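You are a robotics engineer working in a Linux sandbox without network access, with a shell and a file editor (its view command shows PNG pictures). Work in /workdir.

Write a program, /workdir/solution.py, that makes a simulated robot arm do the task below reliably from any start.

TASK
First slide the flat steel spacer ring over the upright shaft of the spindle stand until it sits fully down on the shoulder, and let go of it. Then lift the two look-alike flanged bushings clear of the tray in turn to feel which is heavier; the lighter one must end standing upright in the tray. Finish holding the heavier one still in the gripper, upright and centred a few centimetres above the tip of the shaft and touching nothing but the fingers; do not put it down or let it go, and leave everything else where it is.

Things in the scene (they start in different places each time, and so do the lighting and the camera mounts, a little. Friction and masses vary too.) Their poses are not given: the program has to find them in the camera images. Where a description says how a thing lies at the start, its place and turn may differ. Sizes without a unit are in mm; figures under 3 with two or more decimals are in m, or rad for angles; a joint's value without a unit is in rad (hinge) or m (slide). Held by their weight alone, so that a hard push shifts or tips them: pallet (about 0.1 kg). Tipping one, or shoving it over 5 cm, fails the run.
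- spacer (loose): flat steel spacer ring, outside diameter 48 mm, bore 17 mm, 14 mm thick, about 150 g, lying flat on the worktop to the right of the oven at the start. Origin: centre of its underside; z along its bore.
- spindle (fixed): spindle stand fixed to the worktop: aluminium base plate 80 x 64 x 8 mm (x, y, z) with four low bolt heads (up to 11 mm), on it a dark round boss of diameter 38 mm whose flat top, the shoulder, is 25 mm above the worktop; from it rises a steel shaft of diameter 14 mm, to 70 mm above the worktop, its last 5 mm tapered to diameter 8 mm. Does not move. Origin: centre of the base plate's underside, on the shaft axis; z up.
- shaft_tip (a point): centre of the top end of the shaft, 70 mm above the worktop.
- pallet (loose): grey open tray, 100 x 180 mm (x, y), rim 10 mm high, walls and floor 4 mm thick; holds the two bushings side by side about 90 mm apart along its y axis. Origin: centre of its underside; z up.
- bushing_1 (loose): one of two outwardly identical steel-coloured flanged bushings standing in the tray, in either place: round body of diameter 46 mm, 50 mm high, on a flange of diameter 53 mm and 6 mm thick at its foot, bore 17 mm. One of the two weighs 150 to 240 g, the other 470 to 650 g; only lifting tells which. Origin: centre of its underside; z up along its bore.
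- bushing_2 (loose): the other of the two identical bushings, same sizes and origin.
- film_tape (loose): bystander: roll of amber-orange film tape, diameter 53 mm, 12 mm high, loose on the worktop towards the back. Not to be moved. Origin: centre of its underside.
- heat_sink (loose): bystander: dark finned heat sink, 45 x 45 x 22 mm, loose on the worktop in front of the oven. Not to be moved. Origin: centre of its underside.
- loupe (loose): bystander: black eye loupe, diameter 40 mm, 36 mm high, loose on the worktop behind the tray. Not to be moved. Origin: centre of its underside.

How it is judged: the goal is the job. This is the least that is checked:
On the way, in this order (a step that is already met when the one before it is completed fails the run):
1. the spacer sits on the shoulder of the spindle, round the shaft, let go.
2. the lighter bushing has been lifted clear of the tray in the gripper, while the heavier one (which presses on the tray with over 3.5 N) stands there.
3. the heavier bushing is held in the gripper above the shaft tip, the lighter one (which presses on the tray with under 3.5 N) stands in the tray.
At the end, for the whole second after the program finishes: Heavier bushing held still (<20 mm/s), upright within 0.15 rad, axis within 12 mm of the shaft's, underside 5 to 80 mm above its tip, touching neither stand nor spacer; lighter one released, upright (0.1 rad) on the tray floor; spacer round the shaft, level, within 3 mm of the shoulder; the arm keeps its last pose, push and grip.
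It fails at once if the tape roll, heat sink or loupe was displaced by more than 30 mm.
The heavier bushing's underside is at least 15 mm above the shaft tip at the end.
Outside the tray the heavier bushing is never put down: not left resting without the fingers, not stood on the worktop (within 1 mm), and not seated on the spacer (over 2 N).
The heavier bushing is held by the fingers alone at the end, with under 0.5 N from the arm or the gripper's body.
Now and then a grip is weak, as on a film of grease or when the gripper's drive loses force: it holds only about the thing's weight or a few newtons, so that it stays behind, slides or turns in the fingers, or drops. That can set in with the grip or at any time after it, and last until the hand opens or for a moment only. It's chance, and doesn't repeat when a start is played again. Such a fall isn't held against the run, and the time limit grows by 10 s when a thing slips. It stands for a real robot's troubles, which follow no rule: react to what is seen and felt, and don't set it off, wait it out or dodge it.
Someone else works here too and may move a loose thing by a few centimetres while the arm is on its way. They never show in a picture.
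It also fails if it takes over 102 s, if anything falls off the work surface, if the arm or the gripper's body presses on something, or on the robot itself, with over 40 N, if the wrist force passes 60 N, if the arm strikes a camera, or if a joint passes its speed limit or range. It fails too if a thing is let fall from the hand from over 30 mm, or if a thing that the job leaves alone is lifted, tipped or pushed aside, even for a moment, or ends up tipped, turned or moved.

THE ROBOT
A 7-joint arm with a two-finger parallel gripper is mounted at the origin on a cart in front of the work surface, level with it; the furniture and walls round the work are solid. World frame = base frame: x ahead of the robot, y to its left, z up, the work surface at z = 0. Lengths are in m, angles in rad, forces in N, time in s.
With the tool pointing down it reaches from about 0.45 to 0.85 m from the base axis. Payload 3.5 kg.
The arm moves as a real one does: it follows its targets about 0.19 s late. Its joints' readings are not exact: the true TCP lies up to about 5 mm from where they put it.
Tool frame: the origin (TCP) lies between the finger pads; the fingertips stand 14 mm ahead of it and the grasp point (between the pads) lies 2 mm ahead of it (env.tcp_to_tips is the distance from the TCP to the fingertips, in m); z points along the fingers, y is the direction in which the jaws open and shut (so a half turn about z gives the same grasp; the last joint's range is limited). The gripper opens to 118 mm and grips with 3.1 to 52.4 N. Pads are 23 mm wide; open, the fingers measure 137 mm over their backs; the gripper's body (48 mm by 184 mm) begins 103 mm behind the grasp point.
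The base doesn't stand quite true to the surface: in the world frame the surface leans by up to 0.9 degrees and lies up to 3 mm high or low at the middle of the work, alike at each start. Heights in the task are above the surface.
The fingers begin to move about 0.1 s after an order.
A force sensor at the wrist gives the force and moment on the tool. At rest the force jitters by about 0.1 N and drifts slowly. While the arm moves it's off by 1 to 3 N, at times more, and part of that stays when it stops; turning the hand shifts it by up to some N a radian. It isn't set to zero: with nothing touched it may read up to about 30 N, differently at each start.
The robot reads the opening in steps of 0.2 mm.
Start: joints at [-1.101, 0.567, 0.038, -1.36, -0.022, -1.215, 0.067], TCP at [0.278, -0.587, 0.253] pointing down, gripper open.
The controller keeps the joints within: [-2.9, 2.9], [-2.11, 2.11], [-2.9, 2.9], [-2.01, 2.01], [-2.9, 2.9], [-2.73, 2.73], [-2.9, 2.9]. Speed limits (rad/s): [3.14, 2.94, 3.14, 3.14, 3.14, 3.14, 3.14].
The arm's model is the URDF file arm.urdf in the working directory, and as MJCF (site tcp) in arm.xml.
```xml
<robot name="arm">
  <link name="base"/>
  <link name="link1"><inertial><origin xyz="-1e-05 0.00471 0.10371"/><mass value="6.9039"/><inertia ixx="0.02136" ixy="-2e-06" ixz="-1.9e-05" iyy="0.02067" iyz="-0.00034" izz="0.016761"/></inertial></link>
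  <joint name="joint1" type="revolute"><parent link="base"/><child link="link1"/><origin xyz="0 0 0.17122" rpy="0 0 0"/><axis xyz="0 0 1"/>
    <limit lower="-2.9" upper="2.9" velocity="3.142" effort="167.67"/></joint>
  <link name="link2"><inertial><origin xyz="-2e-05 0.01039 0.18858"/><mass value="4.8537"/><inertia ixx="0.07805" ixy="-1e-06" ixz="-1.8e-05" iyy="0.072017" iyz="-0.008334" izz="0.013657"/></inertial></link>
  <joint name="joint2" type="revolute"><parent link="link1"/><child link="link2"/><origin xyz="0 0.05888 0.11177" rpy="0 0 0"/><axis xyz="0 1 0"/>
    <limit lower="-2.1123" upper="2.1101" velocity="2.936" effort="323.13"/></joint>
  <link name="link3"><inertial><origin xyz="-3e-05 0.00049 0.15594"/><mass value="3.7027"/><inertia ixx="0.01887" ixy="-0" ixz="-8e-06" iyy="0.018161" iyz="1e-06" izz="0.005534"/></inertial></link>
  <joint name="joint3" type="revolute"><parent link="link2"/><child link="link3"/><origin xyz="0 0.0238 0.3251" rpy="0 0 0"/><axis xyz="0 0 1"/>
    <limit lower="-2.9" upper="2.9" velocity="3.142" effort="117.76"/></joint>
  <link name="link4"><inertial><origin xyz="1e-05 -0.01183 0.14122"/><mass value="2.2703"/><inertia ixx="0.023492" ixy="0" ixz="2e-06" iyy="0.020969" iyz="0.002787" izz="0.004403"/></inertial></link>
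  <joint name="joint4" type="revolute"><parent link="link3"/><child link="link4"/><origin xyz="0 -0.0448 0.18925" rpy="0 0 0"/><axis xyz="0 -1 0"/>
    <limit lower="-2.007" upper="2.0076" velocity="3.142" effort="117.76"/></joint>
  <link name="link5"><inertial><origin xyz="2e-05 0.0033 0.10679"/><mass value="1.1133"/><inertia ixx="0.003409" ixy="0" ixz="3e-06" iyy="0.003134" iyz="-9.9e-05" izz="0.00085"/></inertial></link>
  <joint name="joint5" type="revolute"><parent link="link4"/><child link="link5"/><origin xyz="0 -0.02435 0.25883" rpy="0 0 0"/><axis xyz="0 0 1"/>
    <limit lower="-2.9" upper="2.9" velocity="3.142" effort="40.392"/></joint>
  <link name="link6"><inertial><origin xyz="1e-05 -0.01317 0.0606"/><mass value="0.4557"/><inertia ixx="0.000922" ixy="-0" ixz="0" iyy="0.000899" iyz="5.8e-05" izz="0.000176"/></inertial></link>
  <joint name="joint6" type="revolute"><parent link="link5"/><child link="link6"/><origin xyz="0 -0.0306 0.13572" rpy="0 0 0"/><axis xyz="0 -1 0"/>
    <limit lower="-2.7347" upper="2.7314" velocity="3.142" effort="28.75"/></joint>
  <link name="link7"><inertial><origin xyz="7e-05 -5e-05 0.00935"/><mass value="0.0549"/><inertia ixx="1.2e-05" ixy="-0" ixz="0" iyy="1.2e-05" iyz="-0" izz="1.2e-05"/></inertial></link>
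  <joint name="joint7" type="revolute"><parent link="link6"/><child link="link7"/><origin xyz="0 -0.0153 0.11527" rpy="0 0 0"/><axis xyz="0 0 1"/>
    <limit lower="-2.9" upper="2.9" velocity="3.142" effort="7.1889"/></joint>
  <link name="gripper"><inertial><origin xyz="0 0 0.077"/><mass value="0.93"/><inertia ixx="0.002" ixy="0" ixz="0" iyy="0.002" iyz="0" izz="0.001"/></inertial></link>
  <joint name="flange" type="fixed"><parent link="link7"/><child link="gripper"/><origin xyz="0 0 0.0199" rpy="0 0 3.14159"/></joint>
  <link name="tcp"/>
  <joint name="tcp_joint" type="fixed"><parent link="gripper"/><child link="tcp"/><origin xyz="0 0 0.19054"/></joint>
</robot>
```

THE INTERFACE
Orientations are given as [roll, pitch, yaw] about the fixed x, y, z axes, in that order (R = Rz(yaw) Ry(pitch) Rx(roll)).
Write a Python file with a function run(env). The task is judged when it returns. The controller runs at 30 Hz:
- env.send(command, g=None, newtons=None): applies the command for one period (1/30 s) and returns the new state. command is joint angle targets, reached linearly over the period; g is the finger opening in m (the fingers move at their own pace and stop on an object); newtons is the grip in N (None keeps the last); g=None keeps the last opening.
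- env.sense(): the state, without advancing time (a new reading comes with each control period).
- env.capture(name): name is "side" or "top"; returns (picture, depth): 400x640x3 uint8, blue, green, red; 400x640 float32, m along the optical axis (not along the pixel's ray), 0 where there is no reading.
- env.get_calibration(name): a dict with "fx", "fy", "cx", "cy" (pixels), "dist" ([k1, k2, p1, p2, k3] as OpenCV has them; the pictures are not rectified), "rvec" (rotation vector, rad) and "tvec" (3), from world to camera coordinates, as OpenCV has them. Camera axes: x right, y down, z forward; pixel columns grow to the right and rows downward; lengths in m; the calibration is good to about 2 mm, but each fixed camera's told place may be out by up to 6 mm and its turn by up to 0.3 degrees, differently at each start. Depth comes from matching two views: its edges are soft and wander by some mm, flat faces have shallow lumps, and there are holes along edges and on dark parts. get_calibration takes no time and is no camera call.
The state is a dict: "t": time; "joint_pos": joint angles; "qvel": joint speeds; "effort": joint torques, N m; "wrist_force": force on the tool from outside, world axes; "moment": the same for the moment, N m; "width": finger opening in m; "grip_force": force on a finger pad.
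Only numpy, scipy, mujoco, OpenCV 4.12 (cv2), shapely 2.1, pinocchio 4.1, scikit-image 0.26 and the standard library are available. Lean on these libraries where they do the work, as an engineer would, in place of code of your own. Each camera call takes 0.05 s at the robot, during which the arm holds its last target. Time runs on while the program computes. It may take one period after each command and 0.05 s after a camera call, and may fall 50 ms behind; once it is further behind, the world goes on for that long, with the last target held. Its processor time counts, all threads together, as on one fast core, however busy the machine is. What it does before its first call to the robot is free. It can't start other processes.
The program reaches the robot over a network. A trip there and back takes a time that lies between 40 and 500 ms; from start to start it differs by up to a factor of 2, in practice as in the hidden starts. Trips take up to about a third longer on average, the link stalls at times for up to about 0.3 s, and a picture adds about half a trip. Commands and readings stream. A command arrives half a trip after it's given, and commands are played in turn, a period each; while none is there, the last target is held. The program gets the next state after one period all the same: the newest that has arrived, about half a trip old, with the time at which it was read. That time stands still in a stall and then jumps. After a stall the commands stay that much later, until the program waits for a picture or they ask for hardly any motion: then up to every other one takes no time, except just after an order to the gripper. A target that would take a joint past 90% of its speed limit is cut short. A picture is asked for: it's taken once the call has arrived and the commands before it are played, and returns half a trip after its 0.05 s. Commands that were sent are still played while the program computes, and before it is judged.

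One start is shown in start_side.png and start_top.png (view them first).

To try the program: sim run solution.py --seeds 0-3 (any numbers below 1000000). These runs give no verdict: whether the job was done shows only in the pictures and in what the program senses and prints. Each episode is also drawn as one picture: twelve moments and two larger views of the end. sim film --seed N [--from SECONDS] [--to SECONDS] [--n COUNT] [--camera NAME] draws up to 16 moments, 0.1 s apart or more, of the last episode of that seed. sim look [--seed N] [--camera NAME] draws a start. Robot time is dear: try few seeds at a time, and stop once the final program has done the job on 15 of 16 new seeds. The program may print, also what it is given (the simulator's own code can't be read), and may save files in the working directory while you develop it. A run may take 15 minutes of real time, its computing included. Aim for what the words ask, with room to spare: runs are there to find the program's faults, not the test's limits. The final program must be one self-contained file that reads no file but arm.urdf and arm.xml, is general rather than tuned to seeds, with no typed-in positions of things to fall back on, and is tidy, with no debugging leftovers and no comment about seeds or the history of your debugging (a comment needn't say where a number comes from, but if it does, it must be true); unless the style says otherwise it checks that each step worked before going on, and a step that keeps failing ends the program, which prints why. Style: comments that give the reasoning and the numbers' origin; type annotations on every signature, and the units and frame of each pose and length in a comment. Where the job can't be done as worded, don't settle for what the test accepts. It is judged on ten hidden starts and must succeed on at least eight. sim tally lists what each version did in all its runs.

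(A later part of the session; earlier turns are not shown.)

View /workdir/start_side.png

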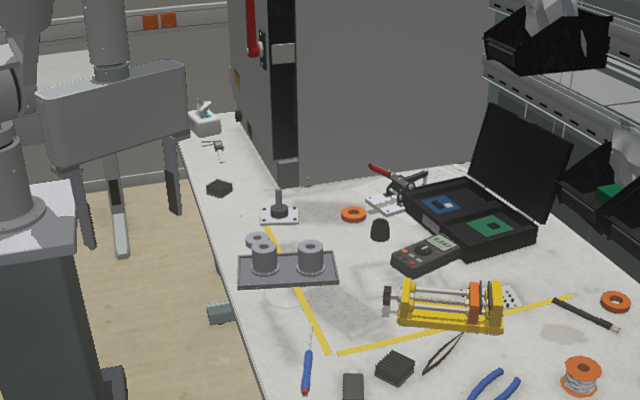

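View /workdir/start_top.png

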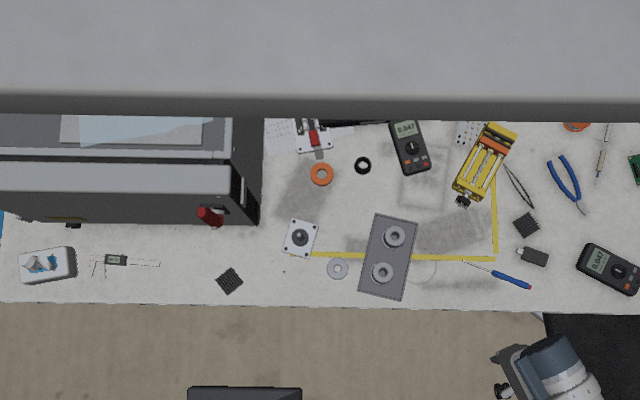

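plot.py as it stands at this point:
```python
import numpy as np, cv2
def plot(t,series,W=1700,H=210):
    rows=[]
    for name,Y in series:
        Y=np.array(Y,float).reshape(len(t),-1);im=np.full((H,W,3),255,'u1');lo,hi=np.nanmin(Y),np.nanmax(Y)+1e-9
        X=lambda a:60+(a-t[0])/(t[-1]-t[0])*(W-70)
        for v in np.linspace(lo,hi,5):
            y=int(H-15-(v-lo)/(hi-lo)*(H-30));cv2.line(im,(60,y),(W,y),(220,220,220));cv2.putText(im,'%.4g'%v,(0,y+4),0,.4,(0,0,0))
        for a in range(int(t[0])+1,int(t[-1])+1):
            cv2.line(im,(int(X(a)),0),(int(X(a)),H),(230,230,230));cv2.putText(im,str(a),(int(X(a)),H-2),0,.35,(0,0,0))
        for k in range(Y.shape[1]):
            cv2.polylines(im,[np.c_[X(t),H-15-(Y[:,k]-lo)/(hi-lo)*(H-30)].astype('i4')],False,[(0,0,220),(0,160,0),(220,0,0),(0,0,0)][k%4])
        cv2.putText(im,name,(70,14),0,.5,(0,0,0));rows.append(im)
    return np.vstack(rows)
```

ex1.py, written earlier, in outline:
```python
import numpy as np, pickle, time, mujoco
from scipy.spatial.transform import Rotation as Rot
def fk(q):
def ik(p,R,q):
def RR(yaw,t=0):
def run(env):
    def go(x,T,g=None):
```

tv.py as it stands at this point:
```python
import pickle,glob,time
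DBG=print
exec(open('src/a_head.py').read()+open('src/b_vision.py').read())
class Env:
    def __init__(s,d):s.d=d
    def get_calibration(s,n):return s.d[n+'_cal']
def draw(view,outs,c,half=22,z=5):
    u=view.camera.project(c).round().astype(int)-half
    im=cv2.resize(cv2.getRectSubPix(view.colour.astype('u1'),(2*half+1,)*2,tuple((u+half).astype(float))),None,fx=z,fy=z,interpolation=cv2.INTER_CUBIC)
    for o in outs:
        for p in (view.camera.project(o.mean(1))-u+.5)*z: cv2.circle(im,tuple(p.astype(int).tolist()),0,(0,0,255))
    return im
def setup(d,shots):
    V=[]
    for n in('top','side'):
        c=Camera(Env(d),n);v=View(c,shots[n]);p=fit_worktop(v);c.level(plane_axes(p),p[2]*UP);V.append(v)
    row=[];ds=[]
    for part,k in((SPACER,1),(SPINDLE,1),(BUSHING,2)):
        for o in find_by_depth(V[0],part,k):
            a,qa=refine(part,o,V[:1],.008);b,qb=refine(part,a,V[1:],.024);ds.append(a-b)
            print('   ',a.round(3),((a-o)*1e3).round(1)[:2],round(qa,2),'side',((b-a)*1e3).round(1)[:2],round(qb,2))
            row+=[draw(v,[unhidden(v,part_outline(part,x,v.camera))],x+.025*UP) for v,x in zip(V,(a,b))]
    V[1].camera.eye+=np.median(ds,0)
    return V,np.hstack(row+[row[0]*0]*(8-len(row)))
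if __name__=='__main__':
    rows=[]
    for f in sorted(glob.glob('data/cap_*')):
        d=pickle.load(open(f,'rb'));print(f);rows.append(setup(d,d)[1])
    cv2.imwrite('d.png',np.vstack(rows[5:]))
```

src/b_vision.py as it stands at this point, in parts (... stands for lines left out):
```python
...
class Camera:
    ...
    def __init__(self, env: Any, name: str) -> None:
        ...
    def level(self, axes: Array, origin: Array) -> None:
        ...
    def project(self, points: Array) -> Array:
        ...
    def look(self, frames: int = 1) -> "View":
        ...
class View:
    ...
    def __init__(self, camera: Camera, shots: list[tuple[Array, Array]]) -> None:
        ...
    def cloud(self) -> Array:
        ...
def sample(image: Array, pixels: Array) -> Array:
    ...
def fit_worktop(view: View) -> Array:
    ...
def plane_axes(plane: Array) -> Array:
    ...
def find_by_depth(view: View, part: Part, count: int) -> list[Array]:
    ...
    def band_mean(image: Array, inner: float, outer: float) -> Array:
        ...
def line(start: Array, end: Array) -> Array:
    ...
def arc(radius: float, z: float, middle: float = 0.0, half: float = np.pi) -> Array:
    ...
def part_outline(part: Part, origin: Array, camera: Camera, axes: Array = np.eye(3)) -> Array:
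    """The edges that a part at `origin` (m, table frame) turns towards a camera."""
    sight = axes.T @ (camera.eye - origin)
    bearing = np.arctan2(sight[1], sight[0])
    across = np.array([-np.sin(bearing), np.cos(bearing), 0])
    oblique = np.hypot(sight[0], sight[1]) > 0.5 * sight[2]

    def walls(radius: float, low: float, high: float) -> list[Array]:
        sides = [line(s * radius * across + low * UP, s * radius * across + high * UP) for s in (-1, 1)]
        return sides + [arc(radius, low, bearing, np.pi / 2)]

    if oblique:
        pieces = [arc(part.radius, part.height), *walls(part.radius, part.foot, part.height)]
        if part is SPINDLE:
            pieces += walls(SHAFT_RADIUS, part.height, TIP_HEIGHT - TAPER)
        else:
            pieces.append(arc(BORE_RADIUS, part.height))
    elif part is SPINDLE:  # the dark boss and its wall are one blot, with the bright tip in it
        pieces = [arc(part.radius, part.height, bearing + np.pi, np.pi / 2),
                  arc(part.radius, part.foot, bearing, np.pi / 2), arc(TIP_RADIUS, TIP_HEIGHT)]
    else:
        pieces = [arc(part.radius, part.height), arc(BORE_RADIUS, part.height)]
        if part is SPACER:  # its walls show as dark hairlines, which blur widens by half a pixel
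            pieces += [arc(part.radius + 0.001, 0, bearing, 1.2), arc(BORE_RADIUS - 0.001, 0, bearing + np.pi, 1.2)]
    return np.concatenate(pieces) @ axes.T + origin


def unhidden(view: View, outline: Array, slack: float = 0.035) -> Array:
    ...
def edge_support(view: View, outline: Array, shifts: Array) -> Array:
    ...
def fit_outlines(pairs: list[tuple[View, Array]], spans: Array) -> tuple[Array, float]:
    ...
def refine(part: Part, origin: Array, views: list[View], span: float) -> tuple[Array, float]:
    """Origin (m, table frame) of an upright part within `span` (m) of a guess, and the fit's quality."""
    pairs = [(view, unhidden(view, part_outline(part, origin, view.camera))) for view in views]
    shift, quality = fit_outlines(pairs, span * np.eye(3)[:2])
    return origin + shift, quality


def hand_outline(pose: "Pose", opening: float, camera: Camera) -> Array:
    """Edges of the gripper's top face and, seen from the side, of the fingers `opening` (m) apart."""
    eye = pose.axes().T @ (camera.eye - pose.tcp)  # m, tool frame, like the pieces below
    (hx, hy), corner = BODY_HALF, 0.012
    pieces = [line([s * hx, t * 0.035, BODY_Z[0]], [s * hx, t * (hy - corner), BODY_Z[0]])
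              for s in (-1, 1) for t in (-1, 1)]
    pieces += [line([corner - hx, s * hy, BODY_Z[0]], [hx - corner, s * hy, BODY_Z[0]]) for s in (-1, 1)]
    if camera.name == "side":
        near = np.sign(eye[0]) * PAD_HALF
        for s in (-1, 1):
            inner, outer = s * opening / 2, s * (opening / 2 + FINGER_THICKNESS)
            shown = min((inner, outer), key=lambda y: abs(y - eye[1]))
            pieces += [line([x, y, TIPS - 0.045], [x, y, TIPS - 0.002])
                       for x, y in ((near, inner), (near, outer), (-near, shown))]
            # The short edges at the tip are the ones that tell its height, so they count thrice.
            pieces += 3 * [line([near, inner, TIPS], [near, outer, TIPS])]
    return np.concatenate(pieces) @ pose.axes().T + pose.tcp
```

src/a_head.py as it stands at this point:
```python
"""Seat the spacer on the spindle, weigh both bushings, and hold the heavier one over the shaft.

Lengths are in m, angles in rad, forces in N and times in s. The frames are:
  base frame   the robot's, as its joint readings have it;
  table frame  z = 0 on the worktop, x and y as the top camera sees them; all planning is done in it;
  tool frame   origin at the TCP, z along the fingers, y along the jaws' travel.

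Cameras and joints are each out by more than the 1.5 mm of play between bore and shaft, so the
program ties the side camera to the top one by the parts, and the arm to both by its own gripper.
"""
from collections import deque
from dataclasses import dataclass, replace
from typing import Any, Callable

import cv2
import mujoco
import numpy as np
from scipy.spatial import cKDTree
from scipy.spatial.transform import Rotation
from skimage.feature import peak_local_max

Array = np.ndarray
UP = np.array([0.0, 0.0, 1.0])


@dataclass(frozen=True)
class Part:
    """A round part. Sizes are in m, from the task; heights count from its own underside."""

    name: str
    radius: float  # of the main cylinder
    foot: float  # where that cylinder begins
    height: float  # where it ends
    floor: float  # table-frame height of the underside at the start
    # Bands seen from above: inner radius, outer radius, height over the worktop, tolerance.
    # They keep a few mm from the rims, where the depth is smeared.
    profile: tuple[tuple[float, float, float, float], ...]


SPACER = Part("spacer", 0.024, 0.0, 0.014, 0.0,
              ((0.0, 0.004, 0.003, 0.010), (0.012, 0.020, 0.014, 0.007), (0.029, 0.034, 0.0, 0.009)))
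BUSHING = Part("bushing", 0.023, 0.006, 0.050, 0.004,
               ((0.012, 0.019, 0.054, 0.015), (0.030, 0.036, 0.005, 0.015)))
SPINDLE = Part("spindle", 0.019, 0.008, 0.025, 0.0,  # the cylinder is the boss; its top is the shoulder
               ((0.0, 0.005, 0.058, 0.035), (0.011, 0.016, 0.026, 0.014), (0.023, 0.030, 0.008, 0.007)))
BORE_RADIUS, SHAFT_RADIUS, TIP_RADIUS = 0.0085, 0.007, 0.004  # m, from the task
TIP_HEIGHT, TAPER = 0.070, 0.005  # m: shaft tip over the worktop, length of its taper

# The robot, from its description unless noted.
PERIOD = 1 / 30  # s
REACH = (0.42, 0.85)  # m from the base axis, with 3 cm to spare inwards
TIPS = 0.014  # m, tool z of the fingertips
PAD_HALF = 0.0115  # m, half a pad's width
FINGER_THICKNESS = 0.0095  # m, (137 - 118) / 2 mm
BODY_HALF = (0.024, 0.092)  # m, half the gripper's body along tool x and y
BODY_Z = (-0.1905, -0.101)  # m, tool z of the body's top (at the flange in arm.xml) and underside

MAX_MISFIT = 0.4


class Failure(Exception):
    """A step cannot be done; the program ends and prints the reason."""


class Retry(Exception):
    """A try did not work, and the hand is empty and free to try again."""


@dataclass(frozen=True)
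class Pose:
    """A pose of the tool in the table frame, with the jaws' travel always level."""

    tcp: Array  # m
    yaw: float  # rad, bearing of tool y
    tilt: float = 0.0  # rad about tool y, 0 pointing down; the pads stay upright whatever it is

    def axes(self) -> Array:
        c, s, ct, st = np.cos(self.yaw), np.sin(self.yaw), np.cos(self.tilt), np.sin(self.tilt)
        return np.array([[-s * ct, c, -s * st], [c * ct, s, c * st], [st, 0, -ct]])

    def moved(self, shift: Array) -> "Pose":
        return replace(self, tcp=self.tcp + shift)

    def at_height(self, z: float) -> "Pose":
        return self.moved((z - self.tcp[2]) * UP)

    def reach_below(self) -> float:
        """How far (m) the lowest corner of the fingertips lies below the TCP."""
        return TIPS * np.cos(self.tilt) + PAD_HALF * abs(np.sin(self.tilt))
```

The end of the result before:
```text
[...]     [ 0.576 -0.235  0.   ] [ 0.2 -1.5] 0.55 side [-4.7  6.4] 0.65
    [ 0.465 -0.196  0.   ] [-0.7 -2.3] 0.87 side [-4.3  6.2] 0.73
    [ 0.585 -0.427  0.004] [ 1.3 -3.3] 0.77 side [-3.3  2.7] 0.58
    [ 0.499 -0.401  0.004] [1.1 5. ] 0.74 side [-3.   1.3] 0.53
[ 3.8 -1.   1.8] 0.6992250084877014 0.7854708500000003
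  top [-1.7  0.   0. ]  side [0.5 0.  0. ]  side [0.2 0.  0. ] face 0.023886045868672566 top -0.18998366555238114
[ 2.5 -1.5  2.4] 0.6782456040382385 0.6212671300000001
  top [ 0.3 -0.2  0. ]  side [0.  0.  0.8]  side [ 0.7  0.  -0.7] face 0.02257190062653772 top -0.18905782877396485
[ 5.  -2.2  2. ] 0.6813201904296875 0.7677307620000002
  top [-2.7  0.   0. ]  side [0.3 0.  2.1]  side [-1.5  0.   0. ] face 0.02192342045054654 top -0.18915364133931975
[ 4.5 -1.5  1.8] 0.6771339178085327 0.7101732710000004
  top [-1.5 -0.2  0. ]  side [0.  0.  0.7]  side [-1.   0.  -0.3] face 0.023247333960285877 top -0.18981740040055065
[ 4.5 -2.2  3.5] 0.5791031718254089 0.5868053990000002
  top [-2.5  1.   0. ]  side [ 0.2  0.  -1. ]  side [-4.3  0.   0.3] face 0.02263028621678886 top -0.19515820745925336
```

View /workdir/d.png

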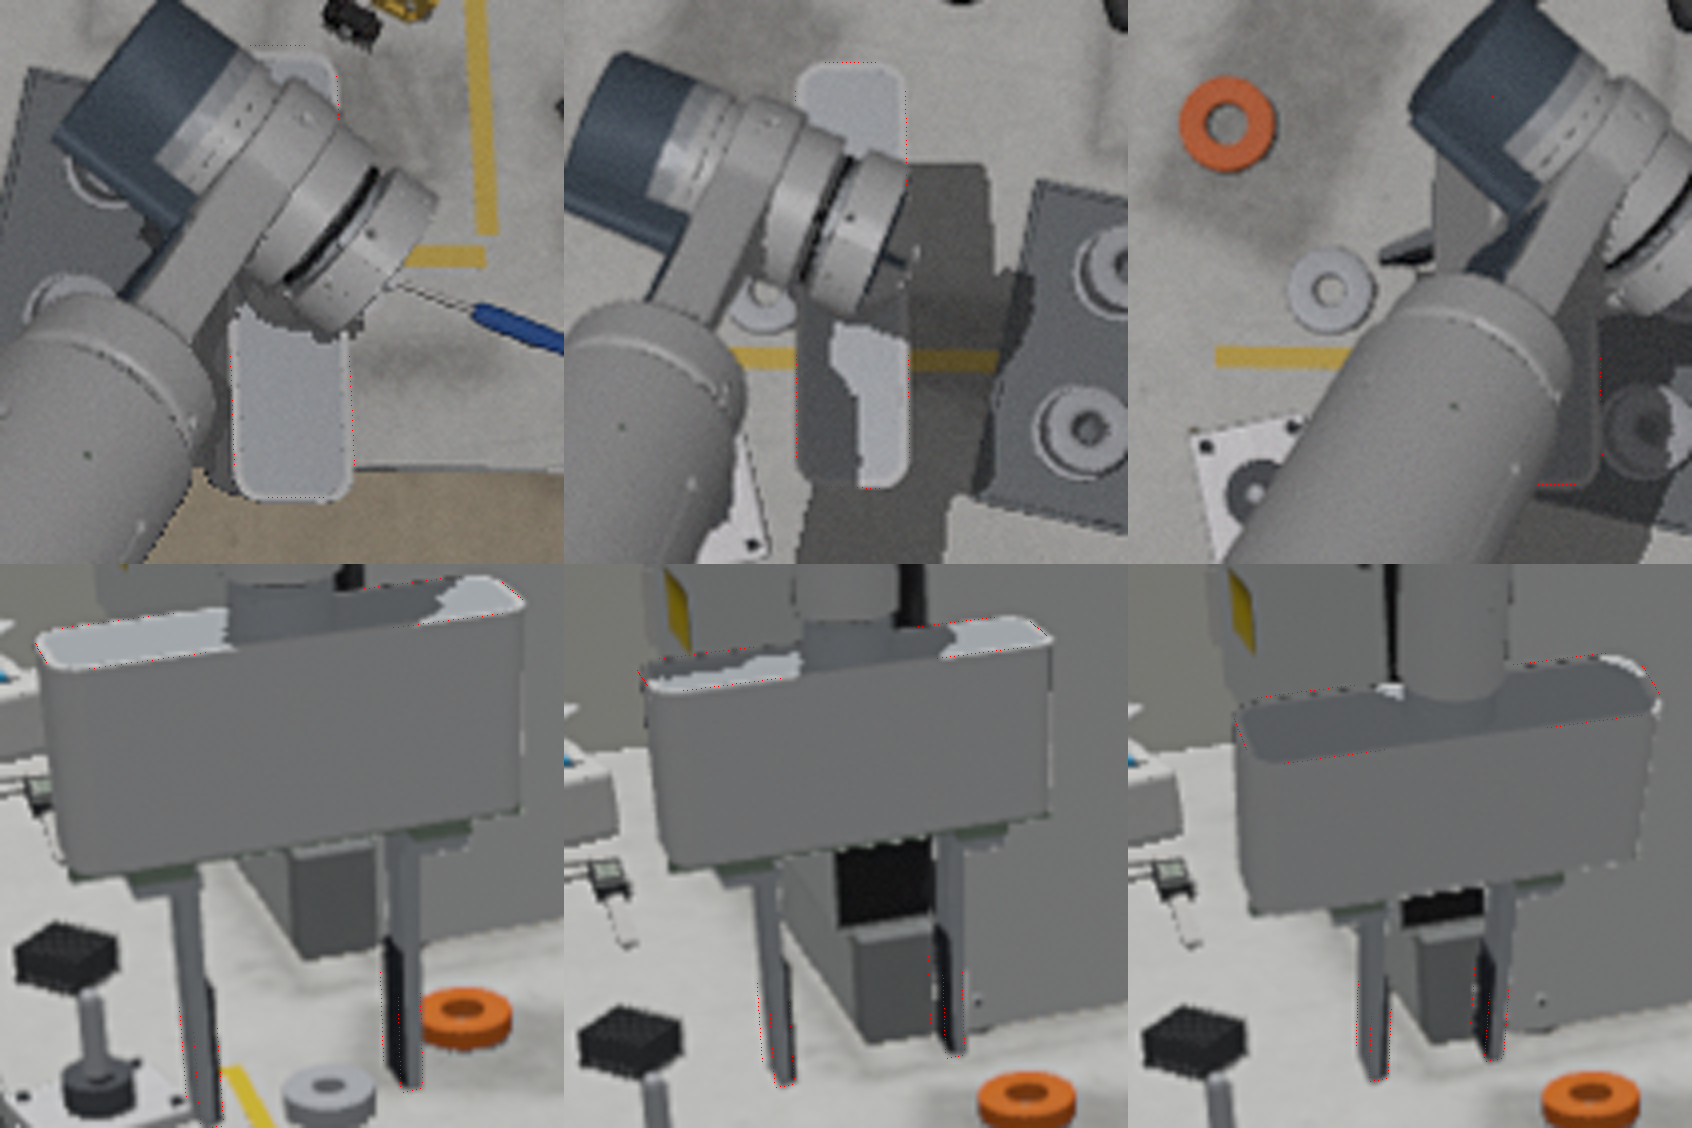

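```bash
cd /workdir; python - <<'E'
s=open('src/b_vision.py').read()
a=s.index("        if part is SPACER:  # its walls");b=s.index("    return np.concatenate(pieces) @ axes.T + origin")
s=s[:a]+s[b:]
s=s.replace('pose: "Pose"','pose: Pose')
s+='''def locate_hand(top: View, side: View, pose: Pose, opening: float) -> tuple[Array, float]:
    """How far (m, table frame) the upright hand stands from `pose`, and the fit's quality."""
    axes = pose.axes()
    above, beside = ((view.cloud().reshape(-1, 3) - pose.tcp) @ axes for view in (top, side))  # m, tool frame
    face = np.sign((side.camera.eye - pose.tcp) @ axes[:, 0]) * BODY_HALF[0]
    # The depth of the body's broad face and of its top give two coordinates to start from.
    on_face = beside[(abs(beside - [face, 0, np.mean(BODY_Z)]) < [0.03, 0.06, 0.02]).all(1), 0]
    above[:, 1] = abs(above[:, 1])
    on_top = above[(abs(above - [0, 0.065, BODY_Z[0]]) < [0.012, 0.015, 0.025]).all(1), 2]
    if min(len(on_face), len(on_top)) < 20:
        return np.zeros(3), 0.0
    guess = axes @ [np.median(on_face) - face, 0, np.median(on_top) - BODY_Z[0]]
    pairs = [(view, unhidden(view, hand_outline(pose.moved(guess), opening, view.camera))) for view in (top, side)]
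    shift, quality = fit_outlines(pairs, axes.T * [[0.004], [0.018], [0.003]])
    DBG('hand', (guess * 1e3).round(1), (shift * 1e3).round(1), round(quality, 2)); [SHOW(v, o + shift, pose.tcp + .1 * UP, 75) for v, o in pairs]
    return guess + shift, quality


def locate_held(side: View, part: Part, origin: Array, pose: Pose) -> tuple[Array, float, float]:
    """Compare a part in the fingers at `pose` with one upright at `origin` (m, table frame).

    Returns its shift (m, table frame; across the line of sight and upwards, which is all that one
    camera can tell), its turn about the jaws' travel (rad) and the fit's quality.
    """
    across = np.cross(UP, origin - side.camera.eye)
    spans = np.array([0.006 * across / np.linalg.norm(across), (0.006 + part.height / 3) * UP])
    middle, sag = origin + part.height / 2 * UP, -part.height / 3 * UP  # a part slips downwards
    fits = []
    for turn in np.arange(-0.6, 0.61, 0.04):
        axes = Rotation.from_rotvec(turn * pose.axes()[:, 1]).as_matrix()
        outline = part_outline(part, middle + sag - axes[:, 2] * part.height / 2, side.camera, axes)
        shift, quality = fit_outlines([(side, outline)], spans)
        fits.append((shift + sag, float(turn), quality))
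    # Where the picture leaves it open, the part has not turned.
    return max(fits, key=lambda fit: fit[2] - 0.1 * abs(fit[1]))


def has_changed(before: View, now: View, spot: Array, pose: Pose, opening: float) -> bool:
    """Whether anything came or went round `spot` (m, table frame) under the open hand at `pose`."""
    fingers = np.zeros(now.depth.shape, np.uint8)
    for y in np.array([-0.5, 0.5]) * (opening + FINGER_THICKNESS):
        ends = now.camera.project(np.array([[0, y, TIPS], [0, y, BODY_Z[1]]]) @ pose.axes().T + pose.tcp)
        cv2.line(fingers, *ends.round().astype(int).tolist(), 1, 20)  # pixels: a finger and its smear
    near = [np.linalg.norm(view.cloud()[..., :2] - spot[:2], axis=2) < 0.05 for view in (before, now)]
    changed = (near[0] | near[1]) & (abs(now.depth - before.depth) > 0.014) & (fingers == 0)
    # Noise and wandering rims change specks and thin lines; a moved thing changes a patch.
    area = cv2.morphologyEx(changed.astype(np.uint8), cv2.MORPH_OPEN, np.ones((4, 4), np.uint8)).sum()
    DBG('changed', changed.sum(), area)
    return bool(area > 40)


'''
open('src/b_vision.py','w').write(s)
s=open('src/a_head.py').read()
s=s.replace("MAX_MISFIT = 0.4\n",'''# Choices.
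MAX_MISFIT = 0.2  # in sample pictures the parts scored up to 0.11 and the clutter from 0.22
MIN_QUALITY = 0.25  # edge fits to sample pictures scored from 0.35, in flat light, to 0.9
TRAVEL = 0.135  # m, table-frame height of the TCP on the way; a held bushing clears the shaft by 37 mm
CLEARANCE = 0.02  # m, wanted between the arm and the furniture
JAW_GAP = 0.009  # m, from each open pad to the part: several times the aiming error
FIRM, GENTLE = 40.0, 15.0  # N of grip: to carry; to make contact, so that a part slips before it jams
TOUCH = 3.0  # N, taken for contact: the force reading is off by 1 to 3 N in motion
CREEP = 0.008  # m/s where contact is due; the arm goes on for 2 to 3 mm before news of it can stop it
LIFT = 0.027  # m, for weighing: 21 mm over the tray's rim
HOLD_GAP = 0.035  # m, from the shaft tip to the bushing at the end: "a few centimetres"
MAX_SLIP, MAX_TURN = 0.005, 0.1  # m and rad that a part may move in the fingers before it is gripped anew
SPLIT = 3.5  # N, between the light bushing (1.5 to 2.4 N) and the heavy one (4.6 to 6.4 N)
TRIES = 5  # at each step
''')
open('src/a_head.py','w').write(s)
E
cat > src/c_arm.py <<'E'
# ---------------------------------------------------------------- the arm


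def between(start: Pose, end: Pose, share: float) -> Pose:
    return Pose(start.tcp + share * (end.tcp - start.tcp), start.yaw + share * (end.yaw - start.yaw),
                start.tilt + share * (end.tilt - start.tilt))


class Kinematics:
    """The arm's model, placed in the table frame."""

    # Spheres that cover the wrist and the hand, sized from depth pictures of the arm:
    # link, centre (m, link frame), radius (m). The motor of joint 6 sticks out far to one side.
    SPHERES = ([("link5", (0, 0, z), 0.040) for z in np.arange(-0.12, 0.11, 0.04)]
               + [("link5", (0, y, z), 0.038) for y in (-0.04, 0, 0.04) for z in (0.115, 0.136)]
               + [("gripper", (0, 0, z), 0.028) for z in (-0.1, -0.06, -0.02)]
               + [("gripper", (0, y, z), 0.030) for y in np.linspace(-0.07, 0.07, 5) for z in (0.015, 0.045, 0.075)])

    def __init__(self) -> None:
        self.model = mujoco.MjModel.from_xml_path("arm.xml")
        self.data = mujoco.MjData(self.model)
        self.axes, self.origin = np.eye(3), np.zeros(3)  # the table frame in the base frame (m)
        self.links = [self.model.body(name).id for name, _, _ in self.SPHERES]
        self.centres = np.array([centre for _, centre, _ in self.SPHERES])
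        self.radii = np.array([radius for _, _, radius in self.SPHERES])

    def forward(self, joints: Array) -> tuple[Array, Array]:
        """TCP (m) and tool axes in the table frame."""
        self.data.qpos[:] = joints
        mujoco.mj_kinematics(self.model, self.data)
        return (self.data.site_xpos[0] - self.origin) @ self.axes, self.axes.T @ self.data.site_xmat[0].reshape(3, 3)

    def inverse(self, pose: Pose, start: Array) -> Array | None:
        """Joint angles near `start` (rad) for a pose, or None if it is out of range."""
        joints, goal, jacobian = start.copy(), pose.axes(), np.zeros((6, 7))
        for _ in range(40):
            tcp, axes = self.forward(joints)
            error = np.r_[self.axes @ (pose.tcp - tcp), self.axes @ cv2.Rodrigues(goal @ axes.T)[0].ravel()]
            if abs(error).max() < 2e-5:
                return joints if (abs(joints) < self.model.jnt_range[:, 1] - 0.04).all() else None
            mujoco.mj_comPos(self.model, self.data)
            mujoco.mj_jacSite(self.model, self.data, jacobian[:3], jacobian[3:], 0)
            jacobian[:, 2] = 0  # with joint 3 still the elbow stays up, and a pose has one solution
            step = jacobian.T @ np.linalg.solve(jacobian @ jacobian.T + 1e-5 * np.eye(6), error)
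            joints += step / max(1, abs(step).max() / 0.5)
        return None

    def skeleton(self, joints: Array) -> Array:
        """Points (m, table frame) along the arm from its base to the TCP."""
        self.forward(joints)
        knots = (np.vstack([self.data.xpos, self.data.site_xpos]) - self.origin) @ self.axes
        return np.linspace(knots[:-1], knots[1:], 8).reshape(-1, 3)

    def clearance(self, joints: Array, obstacles: cKDTree) -> float:
        """Least distance (m) from the wrist and the hand to the obstacles, up to CLEARANCE."""
        self.forward(joints)
        turned = np.einsum("nij,nj->ni", self.data.xmat[self.links].reshape(-1, 3, 3), self.centres)
        centres = (self.data.xpos[self.links] + turned - self.origin) @ self.axes
        distance = obstacles.query(centres, distance_upper_bound=self.radii.max() + CLEARANCE)[0]
        return min(CLEARANCE, float((distance - self.radii).min()))


class Arm:
    """Streams poses to the robot and keeps its latest readings."""

    def __init__(self, env: Any, kinematics: Kinematics) -> None:
        self.env, self.kinematics = env, kinematics
        self.state = env.sense()
        self.joints = np.array(self.state["joint_pos"])  # rad, the last target
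        tcp, axes = kinematics.forward(self.joints)
        self.pose = Pose(tcp, float(np.arctan2(axes[1, 1], axes[0, 1])))  # the last target
        self.wrenches: deque[Array] = deque(maxlen=30)  # N and N m, base axes, one for each fresh reading

    def step(self, pose: Pose, opening: float | None = None, grip: float | None = None) -> bool:
        """Command one period (opening in m, grip in N); False if the link brought no fresh reading."""
        joints = self.kinematics.inverse(pose, self.joints)
        if joints is None:
            raise Failure(f"the arm cannot reach {pose.tcp.round(3)} m")
        last = self.state["t"]
        self.pose, self.joints, self.state = pose, joints, self.env.send(joints, opening, grip)
        if self.state["t"] > last:
            self.wrenches.append(np.r_[self.state["wrist_force"], self.state["moment"]])
        return self.state["t"] > last

    def tcp(self) -> Array:
        """Where the joint readings put the TCP (m, table frame)."""
        return self.kinematics.forward(self.state["joint_pos"])[0]

    def wrench(self, readings: int) -> Array:
        """Mean force (N) and moment (N m) of the last few readings."""
        return np.mean(list(self.wrenches)[-readings:], 0)

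    def dwell(self, readings: int) -> Array:
        """Stand still for some fresh readings and return their mean wrench (N, N m)."""
        fresh = 0
        while fresh < readings:
            fresh += self.step(self.pose)
        return self.wrench(readings)

    def settle(self) -> None:
        """Wait, for a second at most, until the arm has caught up with its target."""
        for _ in range(30):
            self.dwell(1)
            if np.linalg.norm(self.tcp() - self.pose.tcp) < 0.0007 and abs(self.state["qvel"]).max() < 0.02:
                return

    def move(self, goal: Pose, speed: float = 0.25, check: Callable[[], None] = lambda: None) -> None:
        """Go straight to a pose with least jerk, at a mean `speed` (m/s) at most; `check` may raise."""
        start = self.pose
        distance = np.linalg.norm(goal.tcp - start.tcp) + 0.3 * abs(goal.tilt - start.tilt)  # m, of the wrist
        # The peaks are 1.9 times the mean speeds, and 5.8 distance / duration^2 (1 m/s^2 here).
        duration = max(distance / speed, np.sqrt(5.8 * distance), abs(goal.yaw - start.yaw) / 0.8)
        for s in np.linspace(0, 1, int(duration / PERIOD) + 2)[1:]:
            self.step(between(start, goal, s ** 3 * (10 - 15 * s + 6 * s * s)))
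            check()

    def lower(self, z: float, speed: float, zero: Array, give: float = 0.0) -> Array | None:
        """Lower the TCP to height `z` (m, table frame) at `speed` (m/s), stopping on contact.

        `zero` is the wrench with nothing touched. The hand yields sideways by `give` m/s a newton.
        Returns the wrench of the contact (N, N m), or None if there was none.
        """
        waited = 0
        while waited < 20 and self.tcp()[2] > z + 0.0007:
            felt = self.wrench(2) - zero
            if felt[2] > TOUCH:
                # The target runs ahead of the arm, so standing still would keep pushing.
                self.step(self.pose.at_height(self.tcp()[2]))
                DBG('contact', self.state['t'], (self.tcp() * 1e3).round(1), felt.round(3))
                return felt
            push = np.linalg.norm(felt[:2])
            aside = np.r_[felt[:2], 0] / max(push, 1e-9) * np.clip(push - 1, 0, 4) * give  # 1 N is noise
            ahead = self.pose.moved(aside * PERIOD).at_height(max(z, self.pose.tcp[2] - speed * PERIOD))
            if not self.step(ahead):
                self.dwell(1)  # never go on blind while the link stalls
            waited += ahead.tcp[2] <= z + 1e-9
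        return None

    def set_jaws(self, opening: float, grip: float) -> float:
        """Order an opening (m) and a grip (N), wait for the fingers to stop, return their opening (m)."""
        self.step(self.pose, opening, grip)
        self.dwell(9)  # the trip there and back, and the fingers' 0.1 s
        for _ in range(15):
            before = self.state["width"]
            self.dwell(3)
            arrived = abs(self.state["width"] - opening) < 0.001 or self.state["grip_force"] > 0.2
            if arrived and abs(self.state["width"] - before) < 0.0003:
                break
        return self.state["width"]


# ---------------------------------------------------------------- planning


def find_furniture(views: list[View], robot: Array) -> cKDTree:
    """Points (m, table frame) of what is tall enough to meet the hand's body or the wrist."""
    clouds = []
    for view in views:
        # Pixels on a step in depth float between the two surfaces.
        step = cv2.morphologyEx(np.nan_to_num(view.depth), cv2.MORPH_GRADIENT, np.ones((3, 3), np.uint8))
        clouds.append(view.cloud()[step < 0.025])
    points = np.concatenate(clouds)
    points = points[(points[:, 2] > TIP_HEIGHT + 0.015) & (points[:, 2] < 0.7)]  # the wrist stays under 0.7 m
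    points = np.unique((points / 0.006).round(), axis=0) * 0.006
    points = points[cKDTree(robot).query(points)[0] > 0.15]  # no part of the arm is that far off its axis
    crowded = cKDTree(points).query(points, k=5)[0][:, -1] < 0.013
    return cKDTree(points[crowded])


def find_clutter(top: View) -> Array:
    """Points (m, table frame) of the low things on the worktop, which the fingers must miss."""
    points = top.cloud()
    points[..., 2] = cv2.medianBlur(np.nan_to_num(points[..., 2]).astype(np.float32), 3)
    return points[(points[..., 2] > 0.005) & (points[..., 2] < TRAVEL) & np.isfinite(top.depth)]


class Planner:
    """Chooses how to turn and lean the hand, and its ways, so that it keeps off the oven."""

    def __init__(self, arm: Arm, furniture: cKDTree, open_yaw: float) -> None:
        self.arm, self.kinematics, self.furniture = arm, arm.kinematics, furniture
        self.open_yaw = open_yaw  # rad, table frame: the side camera looks between the fingers

    def clearance(self, poses: list[Pose]) -> float:
        """Least distance (m) to the furniture over a run of poses; -1 if one is out of reach."""
        least, joints = CLEARANCE, self.arm.joints
        for pose in poses:
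            joints = self.kinematics.inverse(pose, joints)
            if joints is None:
                return -1.0
            least = min(least, self.kinematics.clearance(joints, self.furniture))
        return least

    def best_yaw(self, tcp: Array, tilt: float, part: Part, clutter: Array) -> tuple[float, Pose]:
        """The cheapest way to come down on a part at `tcp` (m, table frame), with its cost in rad."""
        offsets = clutter[clutter[:, 2] > tcp[2] - TIPS - 0.004, :2] - tcp[:2]
        spread = np.linalg.norm(offsets, axis=1)
        offsets = offsets[(spread > part.radius + 0.010) & (spread < 0.07)]  # not the part's own smear
        finger_middle = part.radius + JAW_GAP + FINGER_THICKNESS / 2
        best = (np.inf, Pose(tcp, self.open_yaw, tilt))
        for turn in sorted(np.arange(-10, 11) * 0.2, key=abs):
            if abs(turn) >= best[0]:
                break
            pose = Pose(tcp, self.open_yaw + turn, tilt)
            local = abs(offsets @ replace(pose, tilt=0).axes()[:2, :2])
            outside = (abs(local - [0, finger_middle]) - [PAD_HALF, FINGER_THICKNESS / 2]).clip(0)
            # Each point within 8 mm of a finger adds to the cost, so that a stray one decides nothing.
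            crowding = 0.3 * (1 - np.linalg.norm(outside, axis=1) / 0.008).clip(0).sum()
            room = self.clearance([between(pose, pose.at_height(TRAVEL), s) for s in (0, 0.5, 1)])
            cost = abs(turn) + crowding + 300 * (CLEARANCE - room)
            if room > CLEARANCE / 4 and cost < best[0]:
                best = (cost, pose)
        return best

    def pick_and_place(self, part: Part, pick: Array, place: Array, clutter: Array) -> tuple[Pose, Pose]:
        """Poses for two TCP places (m, table frame). They share a tilt, so the part stays upright."""
        least, poses = np.inf, None
        for tilt in sorted(np.arange(-4, 5) * 0.1, key=abs):
            if 3 * abs(tilt) >= least:
                break
            (cost_a, a), (cost_b, b) = (self.best_yaw(tcp, tilt, part, clutter) for tcp in (pick, place))
            if cost_a + cost_b + 3 * abs(tilt) < least:
                least, poses = cost_a + cost_b + 3 * abs(tilt), (a, b)
        if poses is None:
            raise Failure(f"there is no room for the hand at the {part.name} or at the spindle")
        DBG('plan', round(least, 2), [(p.tcp.round(4), round(p.yaw - self.open_yaw, 2), round(p.tilt, 2)) for p in poses])
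        return poses

    def route(self, start: Pose, goal: Pose) -> list[Pose]:
        """The poses to pass on the way to `goal`: straight there, or with the shortest detour."""
        needed = min(self.clearance([start]), self.clearance([goal])) - 0.004
        detours = [[between(start, goal, 0.5).moved(size * np.array([np.cos(a), np.sin(a), 0])), goal]
                   for size in (0.03, 0.06, 0.10, 0.15) for a in np.arange(8) * np.pi / 4]
        for way in [[goal]] + detours:
            legs = zip([start] + way, way)
            if all(self.clearance([between(a, b, s) for s in np.linspace(0, 1, 14)]) >= needed for a, b in legs):
                return way
        raise Failure(f"there is no free way to {goal.tcp.round(3)} m")


E
cat > src/d_job.py <<'E'
# ---------------------------------------------------------------- the job


class Job:
    """The steps of the task, and what is known of the scene. Places are in m, table frame."""

    def __init__(self, env: Any) -> None:
        kinematics = Kinematics()
        self.top, self.side = Camera(env, "top"), Camera(env, "side")
        self.views = [self.top.look(2), self.side.look(2)]  # the last ones with the arm out of the way
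        # Levelling each camera on the worktop as it sees it removes its errors of height and lean.
        planes = [fit_worktop(view) for view in self.views]
        for view, plane in zip(self.views, planes):
            view.camera.level(plane_axes(plane), plane[2] * UP)
        plane = np.mean(planes, 0)
        kinematics.axes, kinematics.origin = plane_axes(plane), plane[2] * UP

        landmarks = [(part, origin) for part, count in ((SPINDLE, 1), (SPACER, 1), (BUSHING, 2))
                     for origin in self.find(part, count, self.views[:1])]
        self.side.eye += np.median([origin - refine(part, origin, self.views[1:], 0.026)[0]
                                    for part, origin in landmarks], 0)
        self.spindle = self.find(SPINDLE, 1, self.views)[0]
        self.bushings = self.find(BUSHING, 2, self.views)
        self.weights: dict[int, float] = {}  # N, by place in self.bushings

        self.arm = Arm(env, kinematics)
        self.home = self.arm.pose  # hides nothing from either camera
        sight = self.spindle - self.side.eye
        turn = (np.arctan2(sight[1], sight[0]) - self.home.yaw) % np.pi - np.pi / 2
        furniture = find_furniture(self.views, kinematics.skeleton(self.arm.joints))
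        self.planner = Planner(self.arm, furniture, self.home.yaw + turn)

    def report(self, text: str) -> None:
        print(f"{self.arm.state['t']:5.1f} s  {text}")

    def find(self, part: Part, count: int, views: list[View]) -> list[Array]:
        """Origins of `count` upright parts; the first of the views is the top camera's."""
        guesses = find_by_depth(views[0], part, count)
        if len(guesses) < count:
            raise Failure(f"{len(guesses)} upright {part.name}(s) in sight instead of {count}")
        return [refine(part, guess, views, 0.008)[0] for guess in guesses]

    def survey(self) -> None:
        """Take the arm out of the pictures and look again."""
        self.travel(self.home)
        self.arm.settle()
        self.views = [self.top.look(2), self.side.look(2)]
        found = self.find(BUSHING, 2, self.views)
        # They look alike, but neither moves by as much as they stand apart.
        self.bushings = min(found, found[::-1], key=lambda pair: np.square(np.subtract(pair, self.bushings)).sum())

    def persist(self, name: str, step: Callable[[], None]) -> None:
        """Try a step until it works, with a fresh look at the scene after each failure."""
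        for _ in range(TRIES):
            try:
                return step()
            except Retry as reason:
                self.report(f"{name}: {reason}")
                self.survey()
        raise Failure(f"{name} failed {TRIES} times")

    def travel(self, goal: Pose, check: Callable[[], None] = lambda: None) -> None:
        """Up to the travelling height, across, and down to a pose."""
        start, end = (pose.at_height(max(TRAVEL, pose.tcp[2])) for pose in (self.arm.pose, goal))
        for pose in [start, *self.planner.route(start, end), goal]:
            self.arm.move(pose, check=check)

    def calibrate(self) -> None:
        """Show the hand to both cameras between tray and spindle, and shift the arm's model to match."""
        tray, opening = np.mean(self.bushings, 0), 2 * (SPACER.radius + JAW_GAP)
        self.arm.step(self.arm.pose, opening, GENTLE)
        for share in (0.4, 0.2, 0.0, -0.2):
            pose = Pose(tray + share * (self.spindle - tray), self.planner.open_yaw).at_height(TRAVEL)
            if self.planner.clearance([pose]) < CLEARANCE:
                continue
            self.travel(pose.at_height(TIP_HEIGHT + 0.03))  # low, with the bright worktop behind the fingers
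            self.arm.settle()
            top, side = self.top.look(), self.side.look()
            self.arm.dwell(1)
            error, quality = locate_hand(top, side, replace(pose, tcp=self.arm.tcp()), self.arm.state["width"])
            if quality > MIN_QUALITY:
                self.arm.kinematics.origin -= self.arm.kinematics.axes @ error
                self.arm.pose = self.arm.pose.moved(error)
                return self.report(f"the cameras see the hand {(error * 1e3).round(1)} mm from its readings")
        raise Failure("the cameras cannot make out the hand")

    # Handling a part.

    def grasp(self, part: Part, origin: Array, pose: Pose) -> Array:
        """Grip the part at `origin` with the hand at `pose`; returns the empty hand's wrench (N, N m)."""
        arm, opening = self.arm, 2 * (part.radius + JAW_GAP)
        level = origin[2] + part.height + pose.reach_below()  # TCP height with the tips at the part's top
        arm.step(arm.pose, opening, GENTLE)
        self.travel(pose.at_height(level + 0.02))
        arm.settle()
        if has_changed(self.views[1], self.side.look(), origin, arm.pose, opening):
            raise Retry(f"the {part.name} or something beside it has been moved")
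        zero = arm.dwell(4)
        arm.move(pose.at_height(level + 0.003))
        # Slowly while the tips could land on the part, faster once they are beside it.
        for z, speed in ((level - 0.003, 2 * CREEP), (pose.tcp[2], 4 * CREEP)):
            if arm.lower(z, speed, zero) is not None:
                raise Retry(f"the fingers met something on the way down to the {part.name}")
        zero = arm.dwell(8)
        width = arm.set_jaws(0.0, GENTLE)
        if abs(width - 2 * part.radius) > 0.002:
            arm.set_jaws(opening, GENTLE)
            raise Retry(f"the jaws closed to {width * 1e3:.1f} mm, which is not the {part.name}'s size")
        arm.step(arm.pose, 0.0, FIRM)
        arm.dwell(4)
        return zero

    def check_held(self, part: Part) -> None:
        if self.arm.state["width"] < 2 * part.radius - 0.004:
            raise Retry(f"the {part.name} slipped out of the fingers")

    def inspect(self, part: Part, depth: float, pick: Pose) -> Array:
        """Look at the part gripped with its underside `depth` (m) below the TCP, and return its shift (m).

        One that has slid or turned is put back where it was picked up, to be gripped anew.
        """
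        self.arm.settle()
        self.check_held(part)
        shift, turn, quality = locate_held(V := self.side.look(), part, self.arm.pose.tcp - depth * UP, self.arm.pose)
        DBG('held', self.arm.state['t'], (shift * 1e3).round(1), round(turn, 2), round(quality, 2)); O = self.arm.pose.tcp - depth * UP + shift; SHOW(V, part_outline(part, O, self.side), O + .02 * UP, 37)
        if quality < MIN_QUALITY or abs(shift[2]) > MAX_SLIP or abs(turn) > MAX_TURN:
            self.put_back(part, pick, max(0.0, -shift[2]) + part.radius * abs(turn))
            raise Retry(f"the {part.name} slid {-shift[2] * 1e3:.0f} mm and turned {turn:.2f} rad in the fingers")
        return shift

    def put_back(self, part: Part, pick: Pose, sag: float) -> None:
        """Set the held part down where it was picked up; it may hang up to `sag` (m) lower by now."""
        arm = self.arm
        above = pick.moved((sag + 0.004) * UP)
        if np.linalg.norm(arm.pose.tcp[:2] - pick.tcp[:2]) > 0.002:
            self.travel(above.moved(0.015 * UP), lambda: self.check_held(part))
            arm.settle()
        arm.step(arm.pose, 0.0, GENTLE)
        zero = arm.dwell(4)
        if arm.lower(above.tcp[2], 3 * CREEP, zero) is None:
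            arm.lower(pick.tcp[2] - 0.0005, CREEP, zero)
        arm.dwell(3)
        arm.set_jaws(2 * (part.radius + JAW_GAP), GENTLE)

    # The spacer.

    def seat_spacer(self) -> None:
        arm, origin = self.arm, self.find(SPACER, 1, self.views)[0]
        seat = self.spindle + SPINDLE.height * UP
        pick, place = self.planner.pick_and_place(SPACER, origin + 0.018 * UP, seat + 0.018 * UP,
                                                  find_clutter(self.views[0]))
        depth = pick.reach_below() + 0.003  # the tips stay 3 mm off the worktop
        pick = pick.at_height(origin[2] + depth)
        self.grasp(SPACER, origin, pick)
        self.travel(place.at_height(TIP_HEIGHT + depth + 0.014), lambda: self.check_held(SPACER))
        shift = self.inspect(SPACER, depth, pick)
        arm.step(arm.pose, 0.0, GENTLE)
        arm.move(arm.pose.moved(-shift - 0.010 * UP + OFFSET))
        if not self.thread(depth - shift[2]):
            self.put_back(SPACER, pick, MAX_SLIP)
            raise Retry("the spacer would not go down the shaft")
        arm.set_jaws(2 * (SPACER.radius + JAW_GAP), GENTLE)
        arm.move(arm.pose.at_height(TRAVEL))
        arm.settle()
        shift, turn, quality = locate_held(V := self.side.look(), SPACER, seat, arm.pose)
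        DBG('seated', (shift * 1e3).round(1), round(turn, 2), round(quality, 2)); SHOW(V, part_outline(SPACER, seat + shift, self.side), seat, 37)
        self.report("the spacer sits on the shoulder")

    def thread(self, depth: float) -> bool:
        """Slide the spacer, its underside `depth` (m) below the TCP, down the shaft by feel."""
        arm, give = self.arm, 0.001
        start = arm.pose
        for _ in range(8):
            arm.settle()
            zero = arm.dwell(6)
            felt = arm.lower(TIP_HEIGHT - TAPER - 0.002 + depth, CREEP, zero, give)
            if felt is None:
                felt = arm.lower(SPINDLE.height + 0.004 + depth, 3 * CREEP, zero, give)
            if felt is None:
                felt = arm.lower(SPINDLE.height - 0.004 + depth, CREEP, zero, give)
            DBG('thread', ((arm.tcp() - start.tcp) * 1e3).round(1), 'underside', round((arm.tcp()[2] - depth) * 1e3, 1))
            if felt is None or arm.tcp()[2] - depth < SPINDLE.height + 0.004:
                arm.dwell(3)
                return True
            return False
        return False

    # The bushings.

    def present_heavier(self) -> None:
        """Weigh what has not been weighed, and carry the heavier bushing over the shaft."""
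        arm, depth = self.arm, 0.028  # m: a deep grip, with the tips 5 mm or more above the flange
        goal = self.spindle + (TIP_HEIGHT + HOLD_GAP + depth) * UP
        while True:
            unknown = [index for index in (0, 1) if index not in self.weights]
            index = unknown[0] if unknown else max(self.weights, key=self.weights.get)
            origin = self.bushings[index]
            pick, place = self.planner.pick_and_place(BUSHING, origin + depth * UP, goal, find_clutter(self.views[0]))
            zero = self.grasp(BUSHING, origin, pick)
            arm.move(pick.moved(LIFT * UP), 0.04)
            arm.settle()
            weight = (zero - arm.dwell(12))[2]
            self.inspect(BUSHING, depth, pick)  # a weight counts only if the bushing hung free
            self.weights[index] = weight
            self.report(f"the bushing at {origin[:2].round(3)} m weighs {weight:.1f} N")
            light, heavy = min(self.weights.values()), max(self.weights.values())
            told_apart = heavy - light > 1.2 and light < SPLIT < heavy
            if told_apart and weight == heavy:
                break
            self.put_back(BUSHING, pick, 0.0)
            if len(self.weights) == 2 and not told_apart:
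                self.weights.clear()
                raise Retry("the weights are not those of a light and a heavy bushing")
        self.travel(place, lambda: self.check_held(BUSHING))
        shift = self.inspect(BUSHING, depth, pick)
        self.report(f"holding the heavier bushing {(HOLD_GAP + shift[2]) * 1e3:.0f} mm above the shaft tip")


def run(env: Any) -> None:
    try:
        job = Job(env)
        job.calibrate()
        job.persist("seating the spacer", job.seat_spacer)
        job.persist("fetching the heavier bushing", job.present_heavier)
    except Failure as reason:
        print(f"Stopped: {reason}")
E
cat > src/z_dev.py <<'E'


import pickle, time
OFFSET = np.zeros(3)
_ims = []
def DBG(*a): print('    .', *a)
def SHOW(view, o, c, half): _ims.append((view.colour.astype('u1'), view.camera.project(o.mean(1)), view.camera.project(c), half))
class _Log:
    def __init__(s, e): s.e = e; s.log = []; s.caps = []
    def __getattr__(s, n): return getattr(s.e, n)
    def send(s, q, g=None, n=None):
        r = s.e.send(q, g, n); s.log.append((q, g, n, r)); return r
    def capture(s, n):
        r = s.e.capture(n); s.caps.append((n, s.e.sense(), r)); return r
_run = run
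def run(env):
    e = _Log(env)
    try: _run(e)
    finally:
        f = 'data/run_%05d.pkl' % (abs(env.get_calibration('top')['tvec'][0]) * 1e7 % 1e5); print(f)
        pickle.dump(dict(log=e.log, caps=e.caps, ims=_ims, top_cal=env.get_calibration('top'), side_cal=env.get_calibration('side')), open(f, 'wb'))
E
cat > show.py <<'E'
import sys,pickle,cv2,numpy as np
from plot import plot; from ex1 import fk
def tiles(E):
    T=[]
    for im,px,c,h in E['ims']:
        u=c.round()-h;z=300/(2*h+1)
        x=cv2.resize(cv2.getRectSubPix(im,(2*h+1,)*2,tuple(u+h)),(300,300),interpolation=cv2.INTER_CUBIC)
        for p in (px-u+.5)*z: cv2.circle(x,tuple(p.astype(int).tolist()),0,(0,0,255))
        T.append(x)
    T+=[T[0]*0]*(-len(T)%6)
    return np.vstack([np.hstack(T[k:k+6]) for k in range(0,len(T),6)])
if __name__=='__main__':
    E=pickle.load(open('data/run_%s.pkl'%sys.argv[1],'rb'));a,b=map(float,sys.argv[2:4]) if len(sys.argv)>2 else (0,999)
    L=[l for l in E['log'] if a<l[3]['t']<b];S=[l[3] for l in L];t=np.array([s['t'] for s in S]);g=lambda k:np.array([s[k] for s in S])
    P=np.array([fk(q)[0] for q in g('joint_pos')]);C=np.array([fk(l[0])[0] for l in L])
    cv2.imwrite('d.png',np.vstack([plot(t,[('z',np.c_[P[:,2],C[:,2]]),('xy',P[:,:2]-P[-1,:2]),('F',g('wrist_force')-g('wrist_force')[0]),('M',g('moment')-g('moment')[0]),('w,grip',np.c_[g('width')*1e3,g('grip_force')])],1800,190),tiles(E)]))
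E
cat src/*.py > dev.py; time sim run dev.py --seeds 0
```

```text
seed 0: ran (45.29 s, 1.78 s of it while the program computed)
  peaks (forces smoothed over 0.04 s; joint_speed as a share of its limit): {'wrist_N': 1.3, 'joint_speed': 0.45}
  printed:
        . misfit spindle [0.05, 0.38, 0.39]
        . misfit spacer [0.03, 0.25, 0.27]
        . misfit bushing [0.03, 0.04, 0.44, 0.46]
        . misfit spindle [0.05, 0.38, 0.39]
        . misfit bushing [0.03, 0.04, 0.44, 0.46]
        . hand [-0.  -0.2  1.5] [ 3.9 -1.   0. ] 0.78
      4.3 s  the cameras see the hand [ 3.9 -1.2  1.5] mm from its readings
        . misfit spacer [0.03, 0.25, 0.27]
        . plan 0.3 [(array([ 0.576 , -0.2353,  0.018 ]), np.float64(0.0), np.float64(-0.1)), (array([ 0.4647, -0.1955,  0.043 ]), np.float64(0.0), np.float64(-0.1))]
        . changed 4753 4441
      7.2 s  seating the spacer: the spacer or something beside it has been moved
        . misfit bushing [0.03, 0.05, 0.43, 0.47]
        . misfit spacer [0.04, 0.26, 0.27]
        . plan 0.3 [(array([ 0.576 , -0.2353,  0.018 ]), np.float64(0.0), np.float64(-0.1)), (array([ 0.4647, -0.1955,  0.043 ]), np.float64(0.0), np.float64(-0.1))]
        . changed 4726 4334
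     15.1 s  seating the spacer: the spacer or something beside it has been moved
        . misfit bushing [0.03, 0.04, 0.45, 0.47]
        . misfit spacer [0.04, 0.26, 0.27]
        . plan 0.3 [(array([ 0.576 , -0.2353,  0.018 ]), np.float64(0.0), np.float64(-0.1)), (array([ 0.4647, -0.1955,  0.043 ]), np.float64(0.0), np.float64(-0.1))]
        . changed 4695 4273
     23.2 s  seating the spacer: the spacer or something beside it has been moved
        . misfit bushing [0.02, 0.04, 0.47, 0.47]
        . misfit spacer [0.04, 0.27, 0.27]
        . plan 0.5 [(array([ 0.576 , -0.2353,  0.018 ]), np.float64(0.0), np.float64(-0.1)), (array([ 0.4647, -0.1955,  0.043 ]), np.float64(0.0), np.float64(-0.1))]
        . changed 4643 4266
     31.7 s  seating the spacer: the spacer or something beside it has been moved
        . misfit bushing [0.02, 0.03, 0.43, 0.45]
        . misfit spacer [0.04, 0.25, 0.27]
        . plan 0.3 [(array([ 0.576 , -0.2353,  0.018 ]), np.float64(0.0), np.float64(-0.1)), (array([ 0.4647, -0.1955,  0.043 ]), np.float64(0.0), np.float64(-0.1))]
        . changed 4513 4099
     39.6 s  seating the spacer: the spacer or something beside it has been moved
        . misfit bushing [0.02, 0.04, 0.45, 0.45]
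    Stopped: seating the spacer failed 5 times
    data/run_48151.pkl
seed 0 drawn, picture: /workdir/pics/film_15_0.png
1 run

real	2m4.226s
user	0m0.056s
sys	0m0.009s
```

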